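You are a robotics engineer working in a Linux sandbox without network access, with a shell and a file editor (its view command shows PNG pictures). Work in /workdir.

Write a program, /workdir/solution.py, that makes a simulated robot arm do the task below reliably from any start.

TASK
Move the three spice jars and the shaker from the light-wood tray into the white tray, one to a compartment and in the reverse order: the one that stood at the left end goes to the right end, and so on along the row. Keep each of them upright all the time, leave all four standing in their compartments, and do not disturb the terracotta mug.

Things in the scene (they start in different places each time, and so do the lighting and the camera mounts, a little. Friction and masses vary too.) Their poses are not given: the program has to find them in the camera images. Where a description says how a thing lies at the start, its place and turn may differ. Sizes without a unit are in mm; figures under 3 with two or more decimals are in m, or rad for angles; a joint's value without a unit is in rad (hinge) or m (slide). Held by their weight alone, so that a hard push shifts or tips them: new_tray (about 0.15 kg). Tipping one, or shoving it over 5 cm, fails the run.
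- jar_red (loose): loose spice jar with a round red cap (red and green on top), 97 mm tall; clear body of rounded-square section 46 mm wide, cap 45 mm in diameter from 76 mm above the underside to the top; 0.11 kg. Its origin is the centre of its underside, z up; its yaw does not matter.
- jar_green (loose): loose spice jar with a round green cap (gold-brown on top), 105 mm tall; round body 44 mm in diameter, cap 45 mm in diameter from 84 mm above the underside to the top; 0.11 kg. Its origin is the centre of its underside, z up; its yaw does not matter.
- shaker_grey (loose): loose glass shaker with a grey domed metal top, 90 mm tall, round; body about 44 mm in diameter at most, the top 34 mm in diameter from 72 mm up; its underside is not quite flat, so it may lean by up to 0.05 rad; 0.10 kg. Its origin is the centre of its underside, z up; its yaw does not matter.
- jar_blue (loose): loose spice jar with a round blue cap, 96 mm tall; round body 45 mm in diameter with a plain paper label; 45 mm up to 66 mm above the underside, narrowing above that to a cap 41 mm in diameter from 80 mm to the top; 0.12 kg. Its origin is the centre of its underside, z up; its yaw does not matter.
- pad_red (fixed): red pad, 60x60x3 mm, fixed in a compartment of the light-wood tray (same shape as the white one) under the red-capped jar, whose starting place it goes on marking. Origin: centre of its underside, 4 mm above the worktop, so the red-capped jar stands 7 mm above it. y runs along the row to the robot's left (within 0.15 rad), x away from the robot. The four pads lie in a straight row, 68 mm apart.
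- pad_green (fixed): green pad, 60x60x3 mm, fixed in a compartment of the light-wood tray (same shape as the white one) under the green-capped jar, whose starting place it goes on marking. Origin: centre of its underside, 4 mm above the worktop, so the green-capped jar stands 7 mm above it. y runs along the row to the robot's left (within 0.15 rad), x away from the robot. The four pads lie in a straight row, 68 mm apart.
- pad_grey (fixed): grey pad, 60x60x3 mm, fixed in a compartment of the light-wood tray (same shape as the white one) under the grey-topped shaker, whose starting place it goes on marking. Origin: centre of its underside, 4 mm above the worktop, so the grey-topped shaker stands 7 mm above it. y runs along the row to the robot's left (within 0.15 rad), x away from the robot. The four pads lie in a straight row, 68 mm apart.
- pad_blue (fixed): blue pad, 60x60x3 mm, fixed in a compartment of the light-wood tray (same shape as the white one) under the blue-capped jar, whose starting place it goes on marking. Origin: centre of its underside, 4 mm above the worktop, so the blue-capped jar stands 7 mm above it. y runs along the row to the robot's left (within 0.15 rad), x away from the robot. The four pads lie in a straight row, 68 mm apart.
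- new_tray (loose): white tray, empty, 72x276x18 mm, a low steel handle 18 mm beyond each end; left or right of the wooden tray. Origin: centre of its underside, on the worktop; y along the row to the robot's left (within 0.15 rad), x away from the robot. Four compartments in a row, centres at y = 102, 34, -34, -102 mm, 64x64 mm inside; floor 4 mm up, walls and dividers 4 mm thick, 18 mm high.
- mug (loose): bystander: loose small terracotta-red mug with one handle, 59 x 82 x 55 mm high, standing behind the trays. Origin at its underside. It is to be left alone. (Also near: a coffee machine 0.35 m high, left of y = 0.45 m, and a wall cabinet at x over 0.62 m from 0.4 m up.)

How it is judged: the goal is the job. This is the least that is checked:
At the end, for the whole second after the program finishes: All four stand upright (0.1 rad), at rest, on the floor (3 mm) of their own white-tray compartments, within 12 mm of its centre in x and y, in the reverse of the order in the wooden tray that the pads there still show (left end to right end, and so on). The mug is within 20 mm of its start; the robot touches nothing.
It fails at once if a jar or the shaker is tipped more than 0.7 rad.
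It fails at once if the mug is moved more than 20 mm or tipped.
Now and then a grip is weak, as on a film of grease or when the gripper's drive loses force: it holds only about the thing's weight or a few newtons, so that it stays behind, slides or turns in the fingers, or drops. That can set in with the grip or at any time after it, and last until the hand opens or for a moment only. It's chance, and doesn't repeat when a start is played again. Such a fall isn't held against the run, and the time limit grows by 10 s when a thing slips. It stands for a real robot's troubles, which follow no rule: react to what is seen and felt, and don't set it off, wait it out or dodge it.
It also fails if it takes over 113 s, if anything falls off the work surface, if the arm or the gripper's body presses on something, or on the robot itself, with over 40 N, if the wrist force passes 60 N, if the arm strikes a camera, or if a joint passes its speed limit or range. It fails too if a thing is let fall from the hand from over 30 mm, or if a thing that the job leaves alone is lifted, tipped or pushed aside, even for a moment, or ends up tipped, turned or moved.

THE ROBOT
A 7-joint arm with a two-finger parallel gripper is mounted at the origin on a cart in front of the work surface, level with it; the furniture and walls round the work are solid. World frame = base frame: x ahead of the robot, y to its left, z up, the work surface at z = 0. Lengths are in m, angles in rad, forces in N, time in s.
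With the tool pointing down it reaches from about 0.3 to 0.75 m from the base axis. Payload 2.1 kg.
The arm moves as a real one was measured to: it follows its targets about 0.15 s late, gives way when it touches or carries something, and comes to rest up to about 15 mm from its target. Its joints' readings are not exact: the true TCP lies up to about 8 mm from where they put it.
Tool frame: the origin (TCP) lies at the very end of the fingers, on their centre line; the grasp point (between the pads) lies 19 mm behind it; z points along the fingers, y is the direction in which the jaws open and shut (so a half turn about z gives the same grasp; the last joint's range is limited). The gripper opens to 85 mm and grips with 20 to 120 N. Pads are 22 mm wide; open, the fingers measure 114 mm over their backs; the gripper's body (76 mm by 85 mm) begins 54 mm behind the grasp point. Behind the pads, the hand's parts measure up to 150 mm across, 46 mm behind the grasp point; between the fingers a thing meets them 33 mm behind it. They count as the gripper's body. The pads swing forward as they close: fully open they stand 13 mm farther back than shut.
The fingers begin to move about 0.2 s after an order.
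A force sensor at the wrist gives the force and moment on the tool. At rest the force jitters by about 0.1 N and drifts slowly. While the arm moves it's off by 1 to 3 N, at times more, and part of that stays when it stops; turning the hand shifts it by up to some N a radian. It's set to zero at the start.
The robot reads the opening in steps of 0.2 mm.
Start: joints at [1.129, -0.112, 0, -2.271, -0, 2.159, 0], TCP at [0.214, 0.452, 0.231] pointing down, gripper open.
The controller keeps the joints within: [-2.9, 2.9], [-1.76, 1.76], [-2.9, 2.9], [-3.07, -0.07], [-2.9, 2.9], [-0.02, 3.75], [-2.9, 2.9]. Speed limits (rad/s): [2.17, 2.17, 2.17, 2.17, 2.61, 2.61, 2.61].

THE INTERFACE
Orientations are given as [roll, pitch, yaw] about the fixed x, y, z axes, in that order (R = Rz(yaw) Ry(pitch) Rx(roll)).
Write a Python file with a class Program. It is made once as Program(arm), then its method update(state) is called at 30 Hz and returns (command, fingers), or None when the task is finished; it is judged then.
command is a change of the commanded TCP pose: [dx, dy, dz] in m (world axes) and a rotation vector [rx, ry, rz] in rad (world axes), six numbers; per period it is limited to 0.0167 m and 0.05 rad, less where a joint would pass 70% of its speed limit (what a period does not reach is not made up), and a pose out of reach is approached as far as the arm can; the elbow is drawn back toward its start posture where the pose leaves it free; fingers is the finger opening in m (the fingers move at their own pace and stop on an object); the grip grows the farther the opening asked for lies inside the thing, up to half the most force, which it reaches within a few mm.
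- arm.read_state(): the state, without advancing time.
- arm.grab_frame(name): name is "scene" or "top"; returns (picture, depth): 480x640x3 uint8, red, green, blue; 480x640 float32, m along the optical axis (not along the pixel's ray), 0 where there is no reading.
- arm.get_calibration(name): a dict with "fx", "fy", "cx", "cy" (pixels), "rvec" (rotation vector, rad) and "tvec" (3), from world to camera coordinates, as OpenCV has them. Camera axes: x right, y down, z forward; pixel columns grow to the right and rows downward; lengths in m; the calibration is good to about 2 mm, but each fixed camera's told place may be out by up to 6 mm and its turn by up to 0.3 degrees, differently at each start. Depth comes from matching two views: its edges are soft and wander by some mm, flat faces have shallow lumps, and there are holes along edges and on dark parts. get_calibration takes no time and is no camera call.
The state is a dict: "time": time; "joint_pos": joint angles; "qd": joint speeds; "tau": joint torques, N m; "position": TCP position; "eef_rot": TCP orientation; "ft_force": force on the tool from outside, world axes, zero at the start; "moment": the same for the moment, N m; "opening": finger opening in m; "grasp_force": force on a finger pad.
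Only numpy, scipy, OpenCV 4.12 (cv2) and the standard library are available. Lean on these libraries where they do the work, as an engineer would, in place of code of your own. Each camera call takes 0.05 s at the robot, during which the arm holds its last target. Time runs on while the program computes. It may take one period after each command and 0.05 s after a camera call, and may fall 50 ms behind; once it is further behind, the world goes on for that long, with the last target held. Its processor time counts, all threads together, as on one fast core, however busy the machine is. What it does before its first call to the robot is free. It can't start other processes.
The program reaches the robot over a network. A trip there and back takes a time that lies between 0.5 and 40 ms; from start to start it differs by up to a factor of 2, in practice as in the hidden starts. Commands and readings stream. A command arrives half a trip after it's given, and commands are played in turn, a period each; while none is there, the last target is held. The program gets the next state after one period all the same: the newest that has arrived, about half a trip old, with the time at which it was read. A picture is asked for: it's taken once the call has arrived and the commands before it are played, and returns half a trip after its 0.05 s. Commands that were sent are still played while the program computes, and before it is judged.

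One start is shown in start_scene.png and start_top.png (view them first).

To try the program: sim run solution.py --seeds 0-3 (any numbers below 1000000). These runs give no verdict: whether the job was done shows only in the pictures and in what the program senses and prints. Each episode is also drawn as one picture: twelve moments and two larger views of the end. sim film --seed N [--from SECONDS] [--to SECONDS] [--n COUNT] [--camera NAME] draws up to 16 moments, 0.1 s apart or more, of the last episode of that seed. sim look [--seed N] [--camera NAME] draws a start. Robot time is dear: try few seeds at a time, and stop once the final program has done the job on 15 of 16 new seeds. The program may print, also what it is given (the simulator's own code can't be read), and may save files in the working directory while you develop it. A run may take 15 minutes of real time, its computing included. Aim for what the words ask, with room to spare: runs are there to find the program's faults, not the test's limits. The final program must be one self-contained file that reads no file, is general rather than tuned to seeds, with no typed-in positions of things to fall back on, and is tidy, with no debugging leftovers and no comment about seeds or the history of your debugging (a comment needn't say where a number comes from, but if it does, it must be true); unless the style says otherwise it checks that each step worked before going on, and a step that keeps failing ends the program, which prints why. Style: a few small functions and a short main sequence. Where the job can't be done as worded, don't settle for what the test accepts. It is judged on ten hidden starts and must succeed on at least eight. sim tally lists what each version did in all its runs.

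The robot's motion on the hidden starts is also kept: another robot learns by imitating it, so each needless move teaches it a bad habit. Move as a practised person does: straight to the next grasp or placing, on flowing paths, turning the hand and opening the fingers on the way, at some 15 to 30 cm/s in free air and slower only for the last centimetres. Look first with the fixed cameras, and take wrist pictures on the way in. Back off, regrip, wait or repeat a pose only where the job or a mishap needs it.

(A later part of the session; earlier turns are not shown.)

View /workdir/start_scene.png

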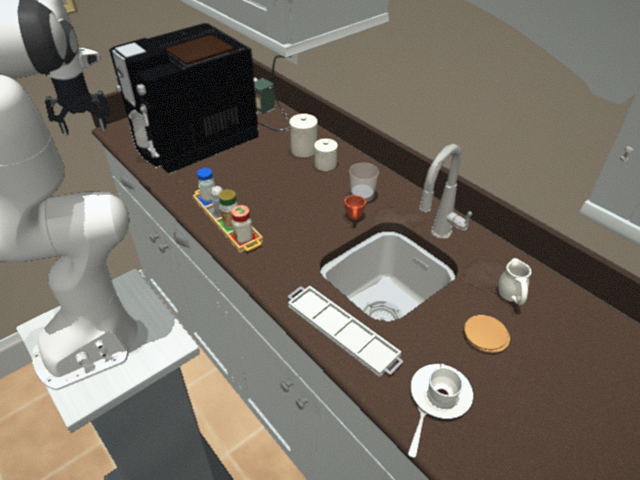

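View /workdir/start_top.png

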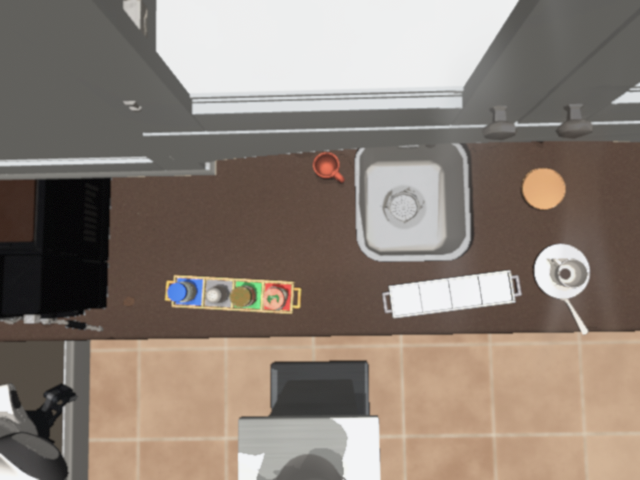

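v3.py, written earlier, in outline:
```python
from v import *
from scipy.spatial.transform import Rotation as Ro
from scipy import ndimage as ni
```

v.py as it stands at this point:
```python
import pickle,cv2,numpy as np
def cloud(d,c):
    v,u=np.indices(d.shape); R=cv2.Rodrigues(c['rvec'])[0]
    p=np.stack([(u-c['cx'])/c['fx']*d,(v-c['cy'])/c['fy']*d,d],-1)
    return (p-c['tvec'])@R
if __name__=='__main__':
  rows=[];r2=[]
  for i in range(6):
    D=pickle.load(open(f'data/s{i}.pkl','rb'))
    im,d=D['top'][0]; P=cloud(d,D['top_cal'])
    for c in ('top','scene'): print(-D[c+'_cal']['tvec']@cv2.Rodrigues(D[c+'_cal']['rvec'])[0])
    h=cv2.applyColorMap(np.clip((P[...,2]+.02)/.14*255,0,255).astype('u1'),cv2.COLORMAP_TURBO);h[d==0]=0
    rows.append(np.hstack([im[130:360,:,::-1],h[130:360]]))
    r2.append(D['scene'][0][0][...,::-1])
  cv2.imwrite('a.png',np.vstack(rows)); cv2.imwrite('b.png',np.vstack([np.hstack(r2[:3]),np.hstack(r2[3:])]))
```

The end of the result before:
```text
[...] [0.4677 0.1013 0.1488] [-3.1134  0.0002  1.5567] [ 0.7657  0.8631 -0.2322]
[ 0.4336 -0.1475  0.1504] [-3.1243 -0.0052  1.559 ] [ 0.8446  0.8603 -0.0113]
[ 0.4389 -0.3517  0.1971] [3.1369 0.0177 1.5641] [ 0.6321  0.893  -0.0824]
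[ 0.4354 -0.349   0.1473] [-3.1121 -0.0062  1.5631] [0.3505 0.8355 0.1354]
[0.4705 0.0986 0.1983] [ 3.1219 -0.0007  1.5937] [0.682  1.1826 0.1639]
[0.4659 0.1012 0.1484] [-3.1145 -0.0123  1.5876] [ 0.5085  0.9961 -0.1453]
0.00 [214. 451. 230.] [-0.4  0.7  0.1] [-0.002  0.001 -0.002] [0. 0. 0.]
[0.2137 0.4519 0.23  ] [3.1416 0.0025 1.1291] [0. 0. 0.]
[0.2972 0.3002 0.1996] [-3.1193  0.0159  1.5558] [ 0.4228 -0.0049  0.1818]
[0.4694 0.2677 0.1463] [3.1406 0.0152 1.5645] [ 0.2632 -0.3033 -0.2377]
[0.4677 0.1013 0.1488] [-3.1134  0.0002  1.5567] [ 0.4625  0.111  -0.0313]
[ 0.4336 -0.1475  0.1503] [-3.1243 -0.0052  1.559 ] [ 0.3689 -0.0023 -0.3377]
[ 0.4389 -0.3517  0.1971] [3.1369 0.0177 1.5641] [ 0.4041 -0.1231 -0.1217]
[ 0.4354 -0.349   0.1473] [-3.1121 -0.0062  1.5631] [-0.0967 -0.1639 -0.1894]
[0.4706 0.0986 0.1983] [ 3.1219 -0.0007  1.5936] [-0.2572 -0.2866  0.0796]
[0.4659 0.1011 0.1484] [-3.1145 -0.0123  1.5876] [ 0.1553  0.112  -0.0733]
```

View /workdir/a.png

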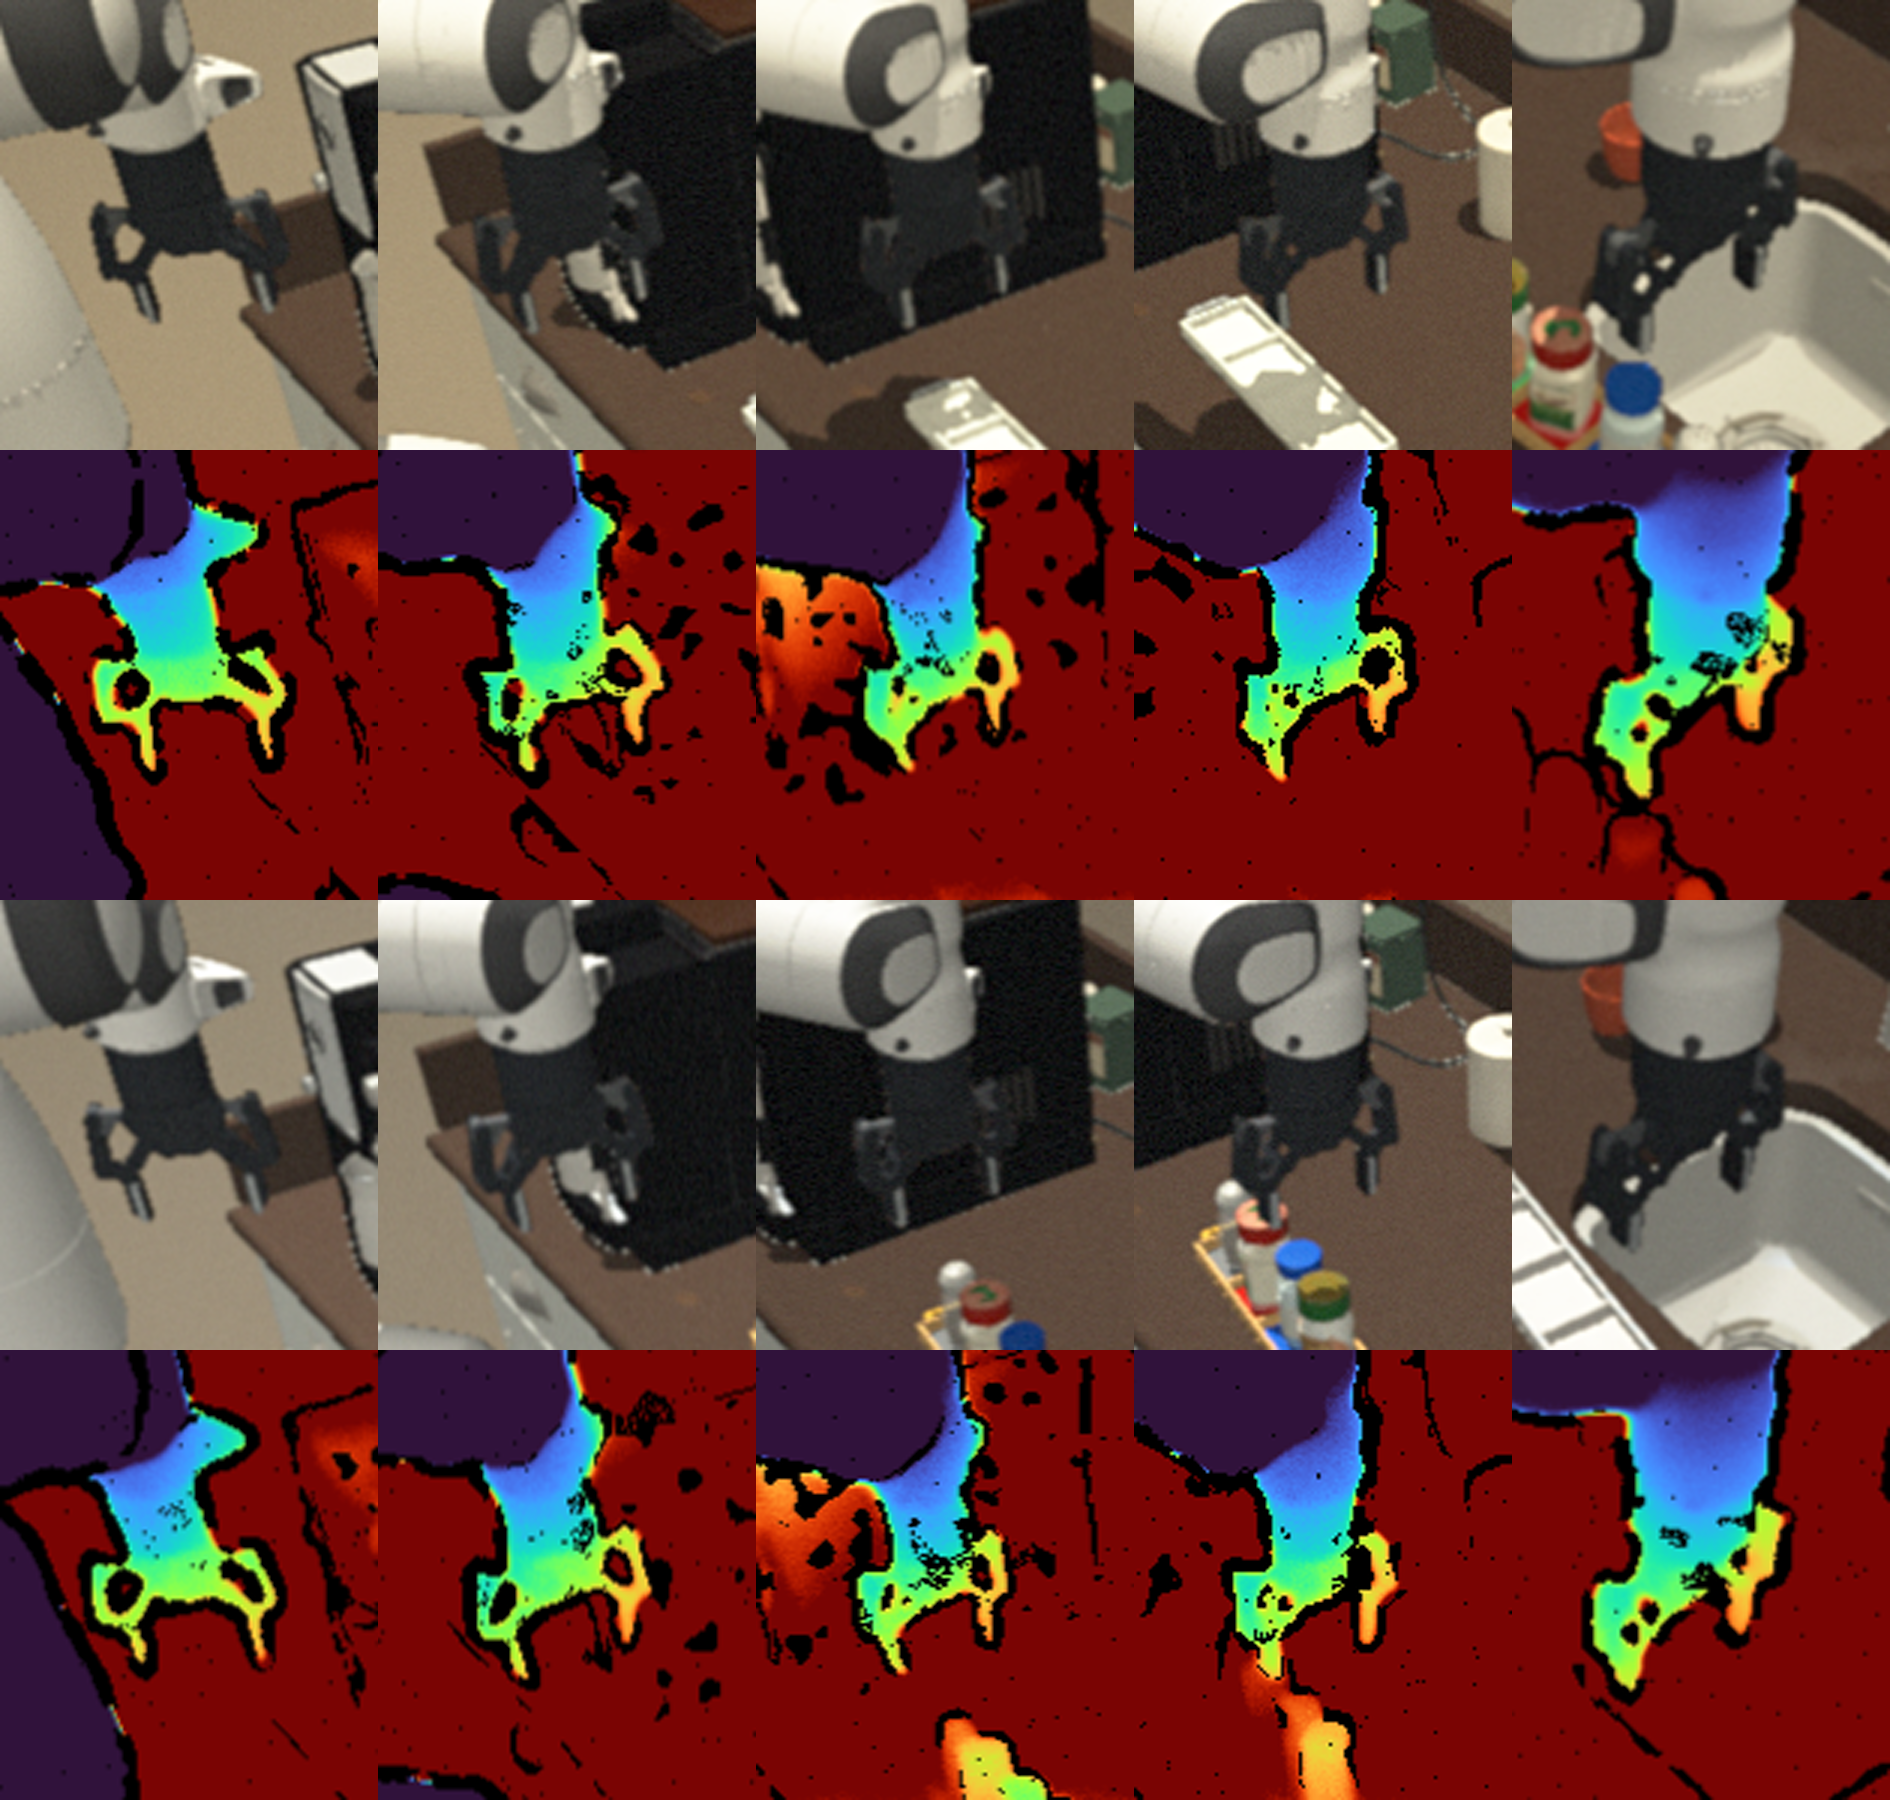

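```bash
cd /workdir; cat > v5.py <<'E'
from v3 import *
from scipy.optimize import least_squares
rows=[]
for s in(1,2):
    L,F,C=pickle.load(open(f'data/m{s}.pkl','rb'))
    c=level(F[0][1]['scene'][1],C['scene']);R=[[] for _ in range(4)]
    for st,f in F:
        im,d=f['scene'];P=cloud(d,c)[d>0];Rt=Ro.from_euler('xyz',st['eef_rot']).as_matrix()
        T=(P-st['position'])@Rt;k=np.linalg.norm(T[:,:2],axis=1)<.09;T=T[k];col=im[d>0][k]
        out=[]
        for j,(a,b,r) in enumerate([(.075,.105,.04),(.11,.15,.0375),(.165,.19,.044)]):
            Q=T[(-T[:,2]>a)&(-T[:,2]<b)][:,:2];I=np.zeros((200,200,3),'u1')
            for q in Q: cv2.circle(I,(int(100+q[1]*1800),int(100+q[0]*1800)),1,(255,255,255))
            cv2.circle(I,(100,100),int(r*1800),(0,0,255));R[j].append(I)
            Q=Q[np.linalg.norm(Q,axis=1)<.06]
            o=least_squares(lambda x:np.linalg.norm(Q-x,axis=1)-r,[0,0],loss='cauchy',f_scale=.002)
            out+=[(Rt[:2,:2]@o.x*1000).round(1),len(Q),(np.median(abs(o.fun))*1000).round(1)]
        I=np.zeros((300,200,3),'u1')+np.uint8([90,0,0])
        for q,cc in zip(T,col):
            if -q[2]>0: cv2.circle(I,(int(np.hypot(*q[:2])*2000),int(300+q[2]*1400)),0,(255,255,255) if cc.max()>90 else (0,200,0))
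        R[3].append(I)
        k=(np.linalg.norm(T[:,:2],axis=1)<.055)&(col.max(1)>90)&(-T[:,2]>.12)&(-T[:,2]<.2)
        print(s,st['position'].round(2),*out,np.percentile(-T[k,2],5).round(4))
    rows+=[np.hstack(r) for r in R]
cv2.imwrite('a.png',np.vstack(rows))
E
python3 v5.py
```

View /workdir/a.png

```text
1 [0.21 0.45 0.23] [ 9.5 13.5] 329 3.4 [-0.2 -1.4] 382 2.7 [-0.8  4.5] 304 3.5 0.1723
1 [0.3 0.3 0.2] [-4.5 16.4] 311 4.4 [-4.6 -2.5] 395 2.3 [-1.5  1.6] 262 3.1 0.1727
1 [0.47 0.27 0.15] [-3.2 19.7] 249 3.8 [-2.3 -1.9] 278 2.9 [-3.5  0.8] 214 2.6 0.1751
1 [0.47 0.1  0.15] [-4.8 19.8] 229 4.2 [-4.7  0.3] 357 1.7 [3.2 1.6] 236 2.4 0.1743
1 [ 0.43 -0.15  0.15] [-6.8 23.1] 277 4.6 [0.3 0.1] 429 1.6 [2.1 2. ] 261 2.9 0.1694
1 [ 0.44 -0.35  0.2 ] [ 2.4 19.2] 254 4.1 [ 2.  -1.5] 424 1.6 [6.1 2.6] 333 2.4 0.1716
1 [ 0.44 -0.35  0.15] [ 7.2 15.4] 250 5.7 [-0.6  3.1] 464 1.6 [2.2 1.6] 288 2.5 0.171
1 [0.47 0.1  0.2 ] [-5.  19.9] 256 4.6 [ 0.  -2.1] 345 2.4 [0.8 3.4] 288 2.3 0.1737
1 [0.47 0.1  0.15] [-11.7  21.7] 252 4.2 [-4.7  0.2] 330 1.9 [1.9 2.2] 212 2.6 0.1726
2 [0.21 0.45 0.23] [ 4.8 20.2] 336 3.6 [-12.3  -1.9] 333 3.6 [-5.1  1.5] 288 3.5 0.1733
2 [0.3 0.3 0.2] [-6.8 19.7] 367 4.9 [-7.   1.5] 335 3.6 [-6.6  1.6] 269 3.1 0.1735
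2 [0.47 0.27 0.15] [-8.  22.1] 254 5.0 [-4.4 -4.7] 208 2.1 [-6.1  1.9] 215 3.3 0.1741
2 [0.47 0.1  0.15] [-10.4  23. ] 254 4.5 [-8.6  4.9] 296 2.7 [-5.7  4.6] 219 3.7 0.1727
2 [ 0.43 -0.15  0.15] [-4.4 23.9] 271 5.3 [-5.9  4.7] 379 2.1 [-3.7  4.5] 267 2.8 0.1769
2 [ 0.44 -0.35  0.2 ] [ 8.9 10. ] 280 6.2 [-4.4  5.4] 436 1.4 [-0.3  4. ] 330 2.5 0.1754
2 [ 0.44 -0.35  0.15] [-1.1 21.6] 236 5.5 [-4.9  5.3] 391 1.1 [-1.1  6.3] 293 2.2 0.1736
2 [0.47 0.1  0.2 ] [-10.5  23.7] 297 6.2 [-6.4  1.5] 322 2.5 [-3.6  6.5] 252 2.3 0.1731
2 [0.47 0.1  0.15] [-10.4  23. ] 265 5.2 [-6.3  2.3] 296 2.6 [-7.1  3.9] 222 3.3 0.1736
```

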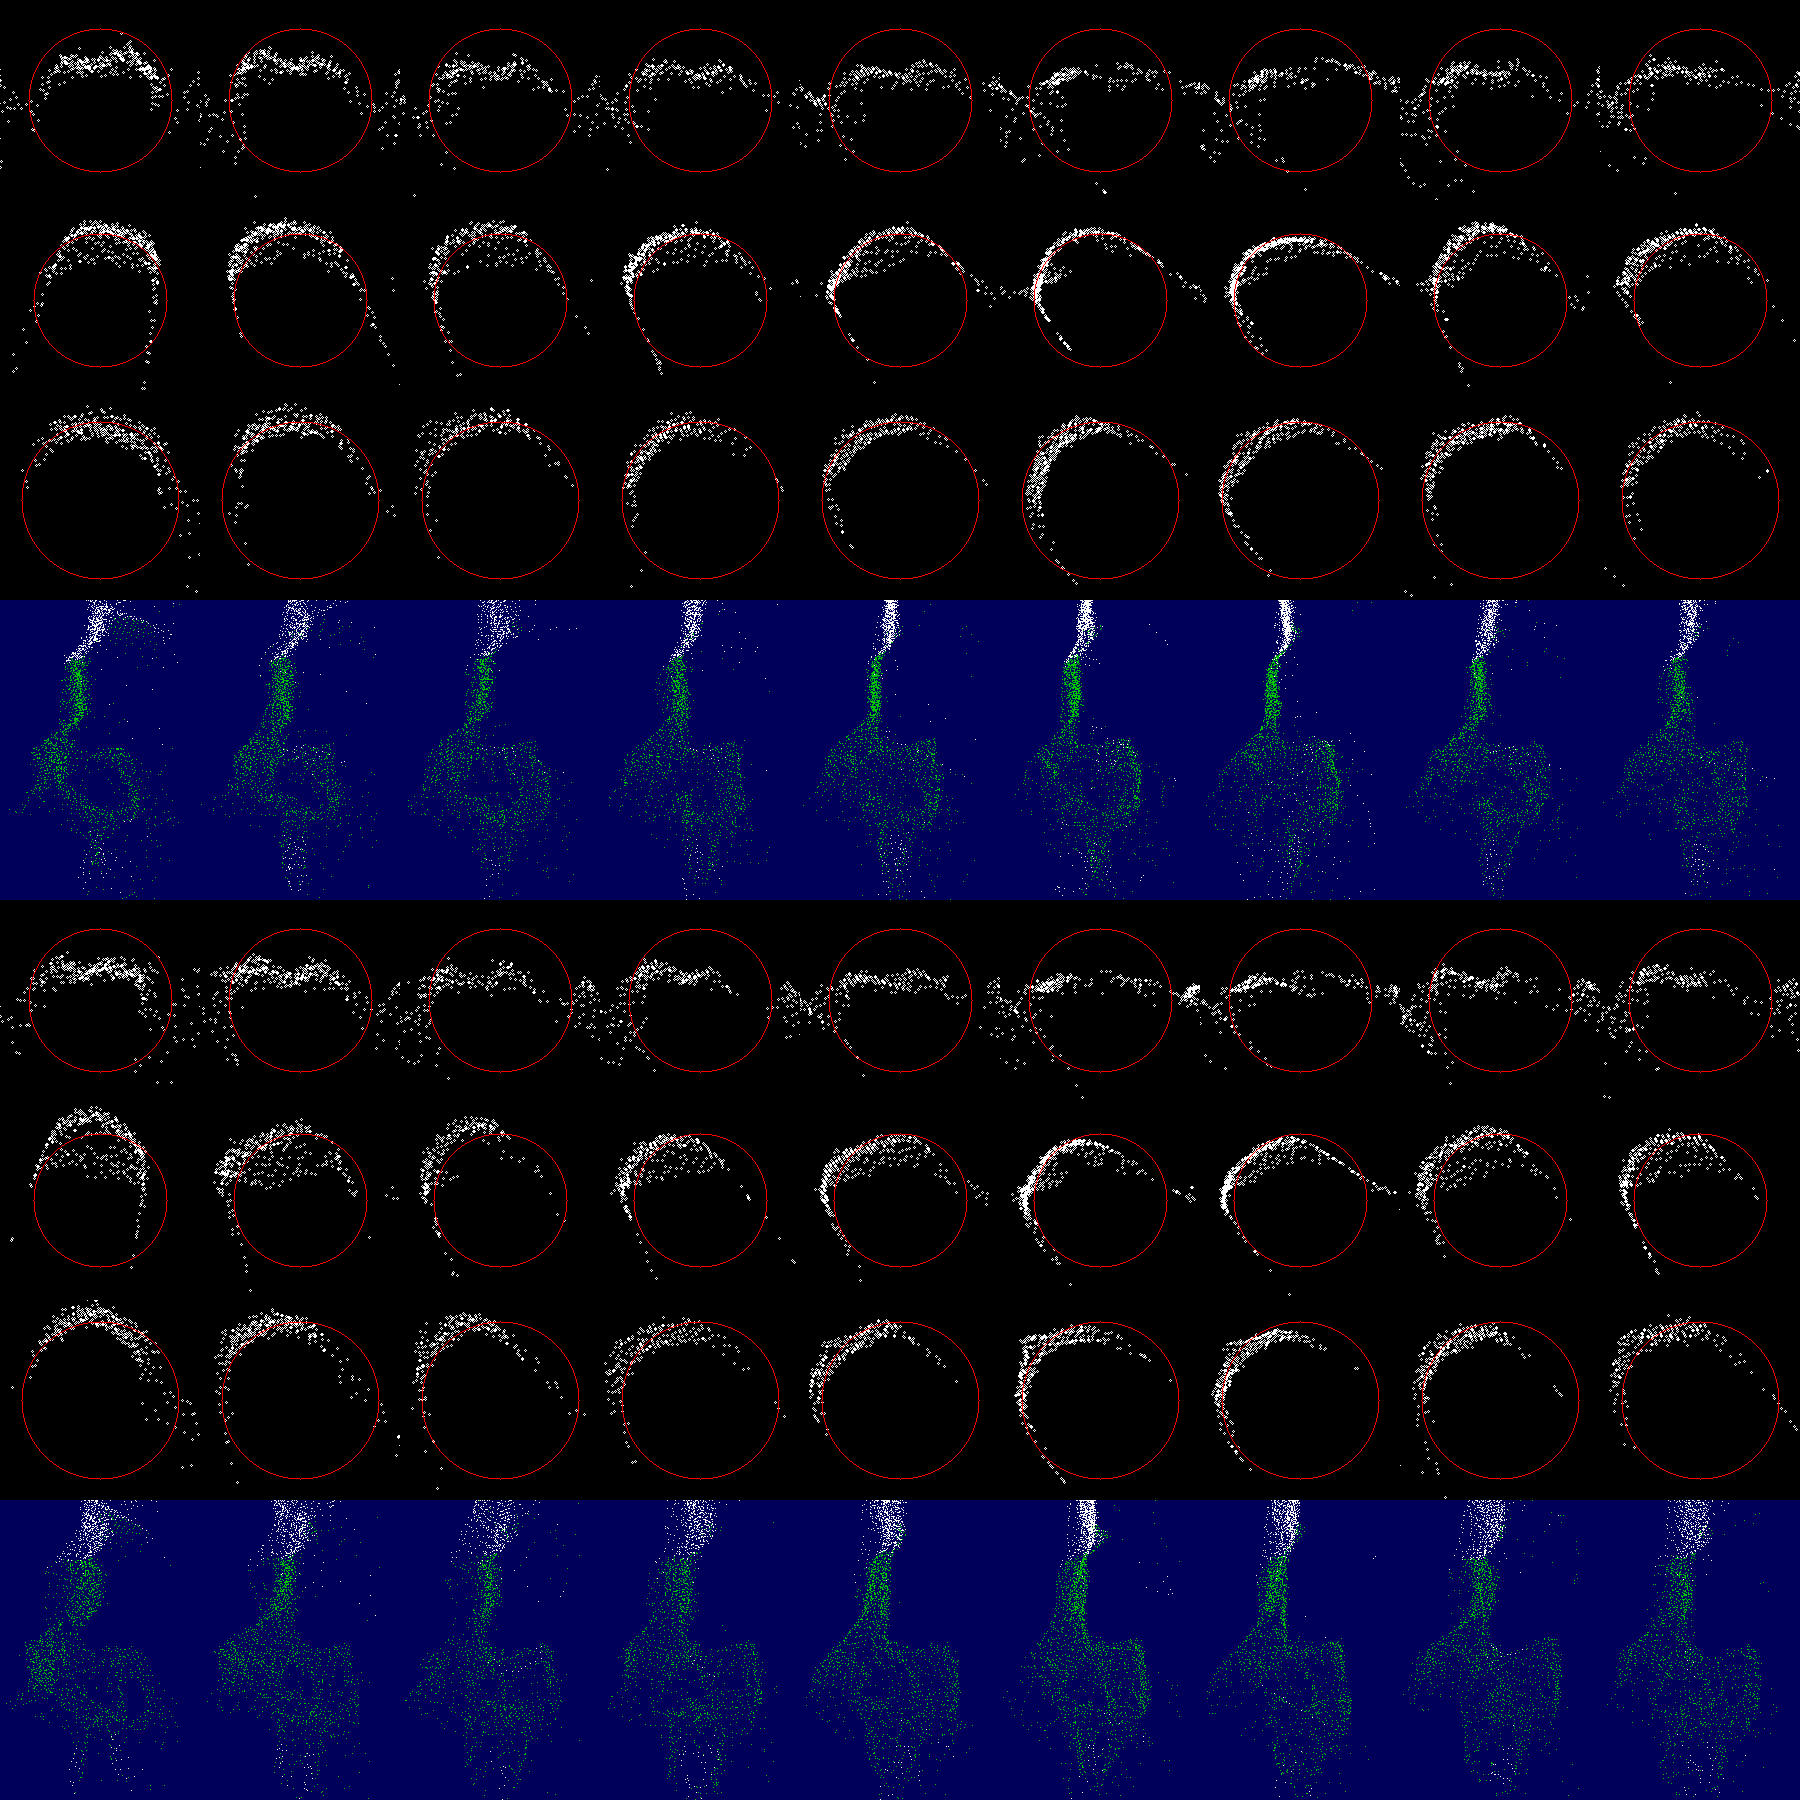

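```bash
cd /workdir; cat > p1.py <<'E'
"""Move the four spice containers from the wooden tray into the white one, in reverse order.

The top camera finds the things. The scene camera sees the things and the hand together, so
all places are kept in its frame and the hand's offset in that frame is measured on the way in.
Motions are generators that yield one (command, fingers) pair per control period.
"""
from collections import deque
from dataclasses import dataclass

import cv2
import numpy as np
from scipy import ndimage
from scipy.optimize import least_squares, linear_sum_assignment
from scipy.spatial import ConvexHull, cKDTree
from scipy.spatial.transform import Rotation

# name: height, cap radius, TCP depth below the top when gripping, colour of the top
KINDS = {
    "red jar": (0.097, 0.0225, 0.022, (220, 150, 125)),
    "green jar": (0.105, 0.0225, 0.030, (145, 125, 70)),
    "blue jar": (0.096, 0.0205, 0.025, (75, 125, 215)),
    "shaker": (0.090, 0.0170, 0.024, (200, 195, 190)),
}
PAD_Z, FLOOR_Z, RIM_Z = 0.007, 0.004, 0.018
TRAY_HALF = np.array([0.036, 0.138])
SLOTS_Y = (-0.102, -0.034, 0.034, 0.102)
COFFEE_MACHINE_Y = 0.45


class Failure(Exception):
    """The job cannot go on."""


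@dataclass(eq=False)
class Jar:
    name: str
    height: float
    radius: float
    grip_depth: float
    xy: np.ndarray
    base: float = PAD_Z

    @property
    def top(self):
        return self.base + self.height


def length(vectors):
    return np.linalg.norm(vectors, axis=-1)


def turned(xy, yaw):
    return np.asarray(xy) @ np.array([[np.cos(yaw), np.sin(yaw)], [-np.sin(yaw), np.cos(yaw)]])


# ---------------------------------------------------------------- seeing

class Camera:
    """A fixed camera, levelled on the worktop, with its latest picture."""

    def __init__(self, arm, name):
        self.arm, self.name = arm, name
        cal = arm.get_calibration(name)
        self.focal, self.centre = np.array([cal["fx"], cal["fy"]]), np.array([cal["cx"], cal["cy"]])
        self.rot = Rotation.from_rotvec(np.ravel(cal["rvec"])).as_matrix()
        self.origin = -np.ravel(cal["tvec"]) @ self.rot
        self.snap()
        pixels = np.dstack(np.indices(self.depth.shape)[::-1])
        rays = np.dstack([(pixels - self.centre) / self.focal, np.ones(self.depth.shape)])
        self.level(rays[::3, ::3] @ self.rot * self.depth[::3, ::3, None] + self.origin)
        self.rays = (rays.reshape(-1, 3) @ self.rot).reshape(rays.shape).astype(np.float32)

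    def level(self, points):
        """Correct the told tilt and height so that the worktop lies at z = 0."""
        flat = points[(abs(points[..., 2]) < 0.025) & (points[..., 0] > 0.3) & (abs(points[..., 1]) < 0.8)]
        for tolerance in (0.008, 0.005, 0.004, 0.004):
            terms = np.c_[flat[:, :2], np.ones(len(flat))]
            plane = np.linalg.lstsq(terms, flat[:, 2], rcond=None)[0]
            flat = flat[abs(flat[:, 2] - terms @ plane) < tolerance]
        tilt = Rotation.from_rotvec([-plane[1], plane[0], 0])
        self.origin[2] = -tilt.apply(flat - self.origin)[:, 2].mean()
        self.rot = self.rot @ tilt.as_matrix().T

    def snap(self):
        picture, self.depth = self.arm.grab_frame(self.name)
        self.picture = picture.astype(np.float32)

    def project(self, points):
        local = (points - self.origin) @ self.rot.T
        return (local[..., :2] / local[..., 2:] * self.focal + self.centre).astype(np.float32)

    def colours(self, points):
        """The picture's colours at a 2-D array of world points."""
        return cv2.remap(self.picture, self.project(points), None, cv2.INTER_LINEAR)

    def cloud(self, around=None, reach=80):
        """World points of all pixels, or of those near a point; holes fall on the camera."""
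        window = np.s_[:, :]
        if around is not None:
            u, v = self.project(around).astype(int)
            window = np.s_[max(v - reach, 0):v + reach, max(u - reach, 0):u + reach]
        return self.rays[window] * self.depth[window][..., None] + self.origin

    def on_plane(self, mask, z):
        """Where the rays of the masked pixels meet the height z."""
        rays = self.rays[mask]
        return self.origin[:2] + rays[:, :2] * (z - self.origin[2]) / rays[:, 2:]


def in_work_area(points, low, high):
    x, y, z = np.moveaxis(points, -1, 0)
    return (x > 0.3) & (x < 0.8) & (y > -0.5) & (y < COFFEE_MACHINE_Y - 0.03) & (z > low) & (z < high)


def blobs(mask, least):
    """Masks of the connected parts with at least so many pixels, largest first."""
    _, labels, stats, _ = cv2.connectedComponentsWithStats(mask.astype(np.uint8))
    areas = stats[1:, cv2.CC_STAT_AREA]
    return [labels == i + 1 for i in np.argsort(-areas) if areas[i] >= least]


def best_shift(camera, outline, normals, contrast, span):
    """The level shift that gives an outline the most contrast between its inside and outside."""
    best = np.zeros(3)
    for reach, step in ((span, 0.002), (0.002, 0.0005)):
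        ticks = np.arange(-reach, reach + step / 2, step)
        shifts = best + np.stack(np.meshgrid(ticks, ticks, [0]), -1).reshape(-1, 1, 3)
        inside, outside = (camera.colours(outline + shifts + d * normals) for d in (-0.0025, 0.0025))
        best = shifts[contrast(inside, outside).mean(1).argmax(), 0]
    return best[:2]


def cap_shift(camera, jar, span):
    """How far the round top of a jar is seen from jar.xy."""
    def contrast(inside, outside):
        if jar.name == "shaker":
            return (inside - outside).mean(-1).clip(-40, 40)
        own = np.median(inside, axis=1, keepdims=True)
        return np.tanh(length(outside - own) / 60) - np.tanh(length(inside - own) / 60)

    angles = np.linspace(0, 2 * np.pi, 36, endpoint=False)
    normals = np.c_[np.cos(angles), np.sin(angles), 0 * angles]
    rounding = 0.007 if jar.name == "shaker" else 0.001
    outline = np.r_[jar.xy, jar.top - rounding] + normals * (jar.radius - rounding / 2)
    return best_shift(camera, outline, normals, contrast, span)


def tray_shift(camera, xy, yaw, span):
    """How far the white tray's silhouette is seen from xy."""
    outline, normals = [], []
    for side in np.array([[1, 0], [-1, 0], [0, 1], [0, -1]]):
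        normal = turned(side, yaw)
        for along in np.linspace(-0.9, 0.9, 16):
            point = xy + turned((side + along * side[::-1]) * TRAY_HALF, yaw)
            faces_camera = normal @ (camera.origin[:2] - point) > 0
            outline.append([*point, 0 if faces_camera else RIM_Z])
            normals.append([*normal, 0])
    return best_shift(camera, np.array(outline), np.array(normals),
                      lambda inside, outside: np.log((inside[..., 2] + 5) / (outside[..., 2] + 5)), span)


def find_jars(top):
    """The four things in the wooden tray, from left to right."""
    points = top.cloud()
    caps = [cap for cap in blobs(in_work_area(points, 0.08, 0.125), 50)
            if np.ptp(points[cap][:, :2], axis=0).max() < 0.075][:4]
    if len(caps) < 4:
        raise Failure(f"only {len(caps)} of the four things are seen")
    seen = np.array([np.median(top.picture[cap], axis=0) for cap in caps])
    known = np.array([kind[3] for kind in KINDS.values()])
    _, kinds = linear_sum_assignment(length(seen[:, None] / seen.sum(1)[:, None, None]
                                            - known / known.sum(1)[:, None]))
    names = [list(KINDS)[k] for k in kinds]
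    jars = [Jar(name, *KINDS[name][:3], points[cap].mean(0)[:2]) for name, cap in zip(names, caps)]
    for jar in jars:
        jar.xy = jar.xy + cap_shift(top, jar, 0.006)
    return sorted(jars, key=lambda jar: -jar.xy[1])


def find_tray(top):
    """Centre and yaw of the white tray."""
    points, whiteness = top.cloud(), top.picture[..., 2]
    low = cv2.medianBlur(in_work_area(points, -0.008, 0.03).astype(np.uint8), 5) > 0
    white = low & (whiteness > np.mean(np.percentile(whiteness[low], [50, 98])))
    white = cv2.morphologyEx(white.astype(np.uint8), cv2.MORPH_CLOSE, np.ones((7, 7)))
    for blob in blobs(cv2.morphologyEx(white, cv2.MORPH_OPEN, np.ones((13, 13))), 2000):
        area = top.on_plane(blob, RIM_Z)
        spread, axes = np.linalg.eigh(np.cov(area.T))
        if np.allclose(np.sqrt(3 * spread), TRAY_HALF, rtol=0.2):
            xy, yaw = area.mean(0), np.arctan(-axes[0, 1] / axes[1, 1])
            return xy + tray_shift(top, xy, yaw, 0.012), yaw
    raise Failure("the white tray is not seen")


def hand_offset(scene, state):
    """Seen less told level position of the hand, from its round body and the wrist above it."""
    axes = Rotation.from_euler("xyz", state["eef_rot"]).as_matrix()
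    points = scene.cloud(state["position"] - 0.16 * axes[:, 2], 50).reshape(-1, 3)
    local = (points - state["position"]) @ axes
    body, wrist = abs(local[:, 2] + 0.147) < 0.019, abs(local[:, 2] + 0.192) < 0.012
    radius = np.where(body, 0.0375, 0.044)
    use = (body | wrist) & (abs(length(local[:, :2]) - radius) < 0.02)
    if use.sum() < 150:
        return None
    section, radius = local[use, :2], radius[use]
    fit = least_squares(lambda centre: length(section - centre) - radius, [0, 0],
                        loss="soft_l1", f_scale=0.002, xtol=1e-3)
    return axes[:2, :2] @ fit.x
E
cat > t1.py <<'E'
import pickle,time,sys
from p1 import *
np.set_printoptions(precision=1,suppress=True)
class A:
    def __init__(s,D,k): s.D=D;s.k=k
    def grab_frame(s,n): return s.D[n][s.k]
    def get_calibration(s,n): return s.D[n+'_cal']
def patch(c,xy,z,r):
    t=np.linspace(.035,-.035,200);X,Y=np.meshgrid(t,t,indexing='ij')
    o=c.colours(np.dstack([X+xy[0],Y+xy[1],X*0+z]))[...,::-1].astype('u1').copy();cv2.circle(o,(100,100),int(r/.035*100),(0,255,255));return o
if __name__=='__main__':
  rows=[]
  for i in range(6):
    D=pickle.load(open(f'data/s{i}.pkl','rb'))
    for k in range(2):
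        t=time.process_time();a=A(D,k);top,sc=Camera(a,'top'),Camera(a,'scene');J=find_jars(top);xy,yaw=find_tray(top)
        sh=[cap_shift(sc,j,.02) for j in J];ts=tray_shift(sc,xy,yaw,.02)
        print(i,[j.name[0] for j in J],*np.array(sh)*1e3,'tray',xy*1e3,round(np.degrees(yaw),2),ts*1e3,round(time.process_time()-t,2))
    rows.append(np.hstack([patch(top,j.xy,j.top-.007*(j.name=='shaker'),j.radius) for j in J]+[patch(sc,j.xy+s,j.top-.007*(j.name=='shaker'),j.radius) for j,s in zip(J,sh)]))
  cv2.imwrite('a.png',np.vstack(rows))
  for s in(1,2):
    L,F,C=pickle.load(open(f'data/m{s}.pkl','rb'));a=A({'scene':[f['scene'] for _,f in F],'scene_cal':C['scene']},0);sc=Camera(a,'scene')
    for a.k in range(len(F)): sc.snap();print(s,F[a.k][0]['position']*1e3,hand_offset(sc,F[a.k][0])*1e3)
E
python3 t1.py
```

View /workdir/a.png

```text
0 ['r', 's', 'g', 'b'] [-3. -1.] [-2.   2.5] [-2.5 -1. ] [-3. -2.] tray [ 401.4 -223.6] 3.64 [ -2. -16.] 0.63
0 ['r', 's', 'g', 'b'] [-2.5 -1.5] [-0.5  2. ] [-2.5 -2. ] [-2.5 -2.5] tray [ 400.7 -223.5] 3.63 [ -1.5 -16. ] 0.69
1 ['g', 'r', 'b', 's'] [ 1. -4.] [-0.  -4.5] [-0. -5.] [ -5.  -12.5] tray [465.2 206.9] -1.62 [ 0.5 -9.5] 0.62
1 ['g', 'r', 'b', 's'] [-0.  -4.5] [-1. -5.] [-1.5 -6. ] [ -7.5 -14.5] tray [466.6 207.5] -1.64 [-0.  8.] 0.51
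2 ['s', 'r', 'b', 'g'] [-8.5  1.5] [-8.5 -0. ] [-9. -1.] [-8.5  0.5] tray [ 444.8 -179.7] -7.57 [-6.5  2. ] 0.6
2 ['s', 'r', 'b', 'g'] [-9.  2.] [-9.5 -0. ] [-9.5 -1. ] [-9.5 -0. ] tray [ 445.4 -179.9] -7.56 [-7.   1.5] 0.43
3 ['r', 'b', 'g', 's'] [-6.5  6. ] [-7.  4.] [-6.5  3.5] [-6.   3.5] tray [458.3 171.2] -5.64 [-3.5 20.5] 0.43
3 ['r', 'b', 'g', 's'] [-4.5  5.5] [-5.   4.5] [-5.  4.] [-2.5  3. ] tray [455.9 170.7] -5.63 [-1.5 21. ] 0.4
4 ['b', 's', 'g', 'r'] [-8. -1.] [-6.5  1. ] [-6.5 -0.5] [-6. -1.] tray [ 433.4 -264.7] -5.75 [ -4. -13.] 0.72
4 ['b', 's', 'g', 'r'] [-7.5 -2. ] [-5.5  0.5] [-6. -2.] [-5.5 -1.5] tray [ 433.2 -264.9] -5.74 [ -3.5 -13.5] 0.66
5 ['s', 'b', 'g', 'r'] [1. 5.] [1.5 3. ] [1. 3.] [2.5 4. ] tray [508.2 234.7] -7.87 [ 2.5 17.5] 0.71
5 ['s', 'b', 'g', 'r'] [1.5 4. ] [1.5 3. ] [1.5 3. ] [2.5 3.5] tray [508.4 235.3] -7.88 [ 2. 17.] 0.47
1 [213.7 451.9 230. ] [ 0.6 -3.2]
1 [297.2 300.2 199.6] [-4.2 -4.4]
1 [469.3 267.7 146.2] [-5.  -3.8]
1 [467.7 101.3 148.8] [-3.  -0.9]
1 [ 433.6 -147.5  150.4] [ 0.4 -1.3]
1 [ 438.9 -351.7  197.1] [ 2.4 -1.6]
1 [ 435.4 -349.   147.3] [-0.   1.1]
1 [470.5  98.6 198.3] [-1.8 -1.1]
1 [465.9 101.2 148.4] [-3.1 -0.7]
2 [213.7 451.9 230. ] [-7.  -3.2]
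2 [297.2 300.2 199.6] [-7.  -2.1]
2 [469.4 267.7 146.3] [-8.4 -2.6]
2 [467.7 101.3 148.8] [-9.6  2.1]
2 [ 433.6 -147.5  150.3] [-6.   3.2]
2 [ 438.9 -351.7  197.1] [-3.9  3.2]
2 [ 435.4 -349.   147.3] [-4.3  4.5]
2 [470.6  98.6 198.3] [-7.6  1.7]
2 [465.9 101.1 148.4] [-7.9  1.3]
```

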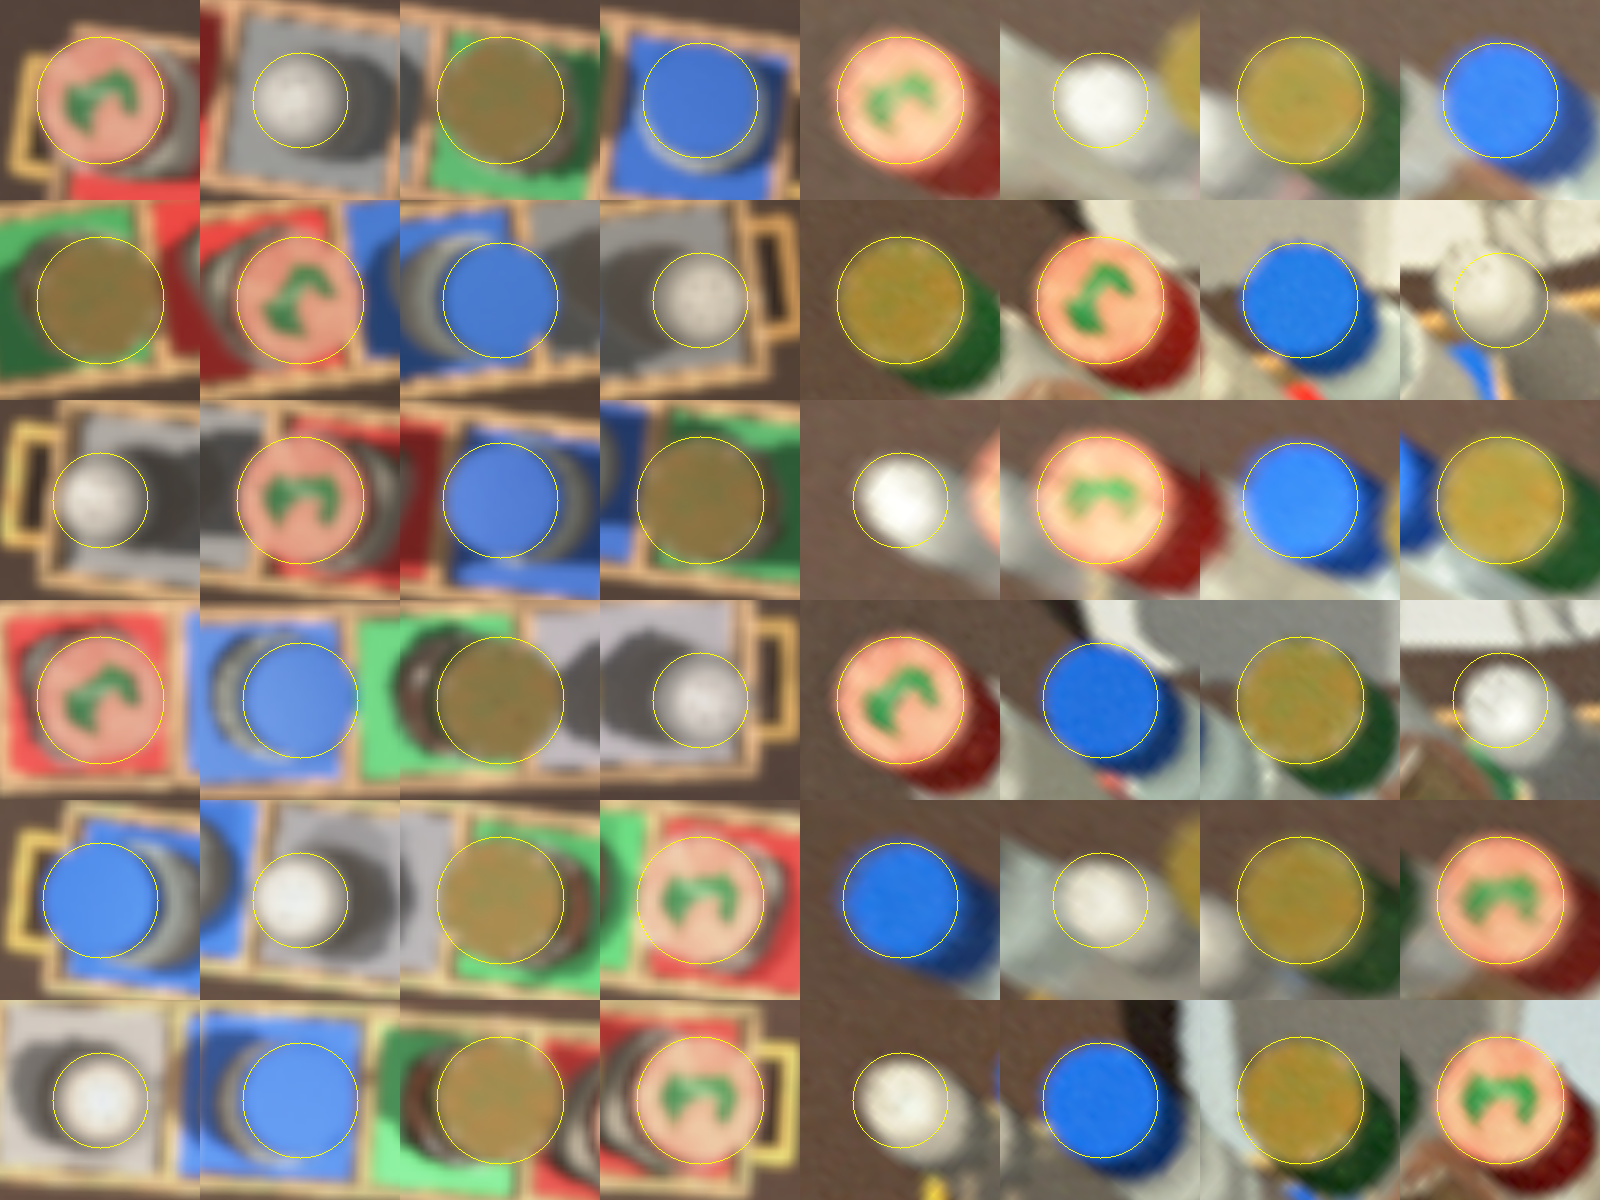

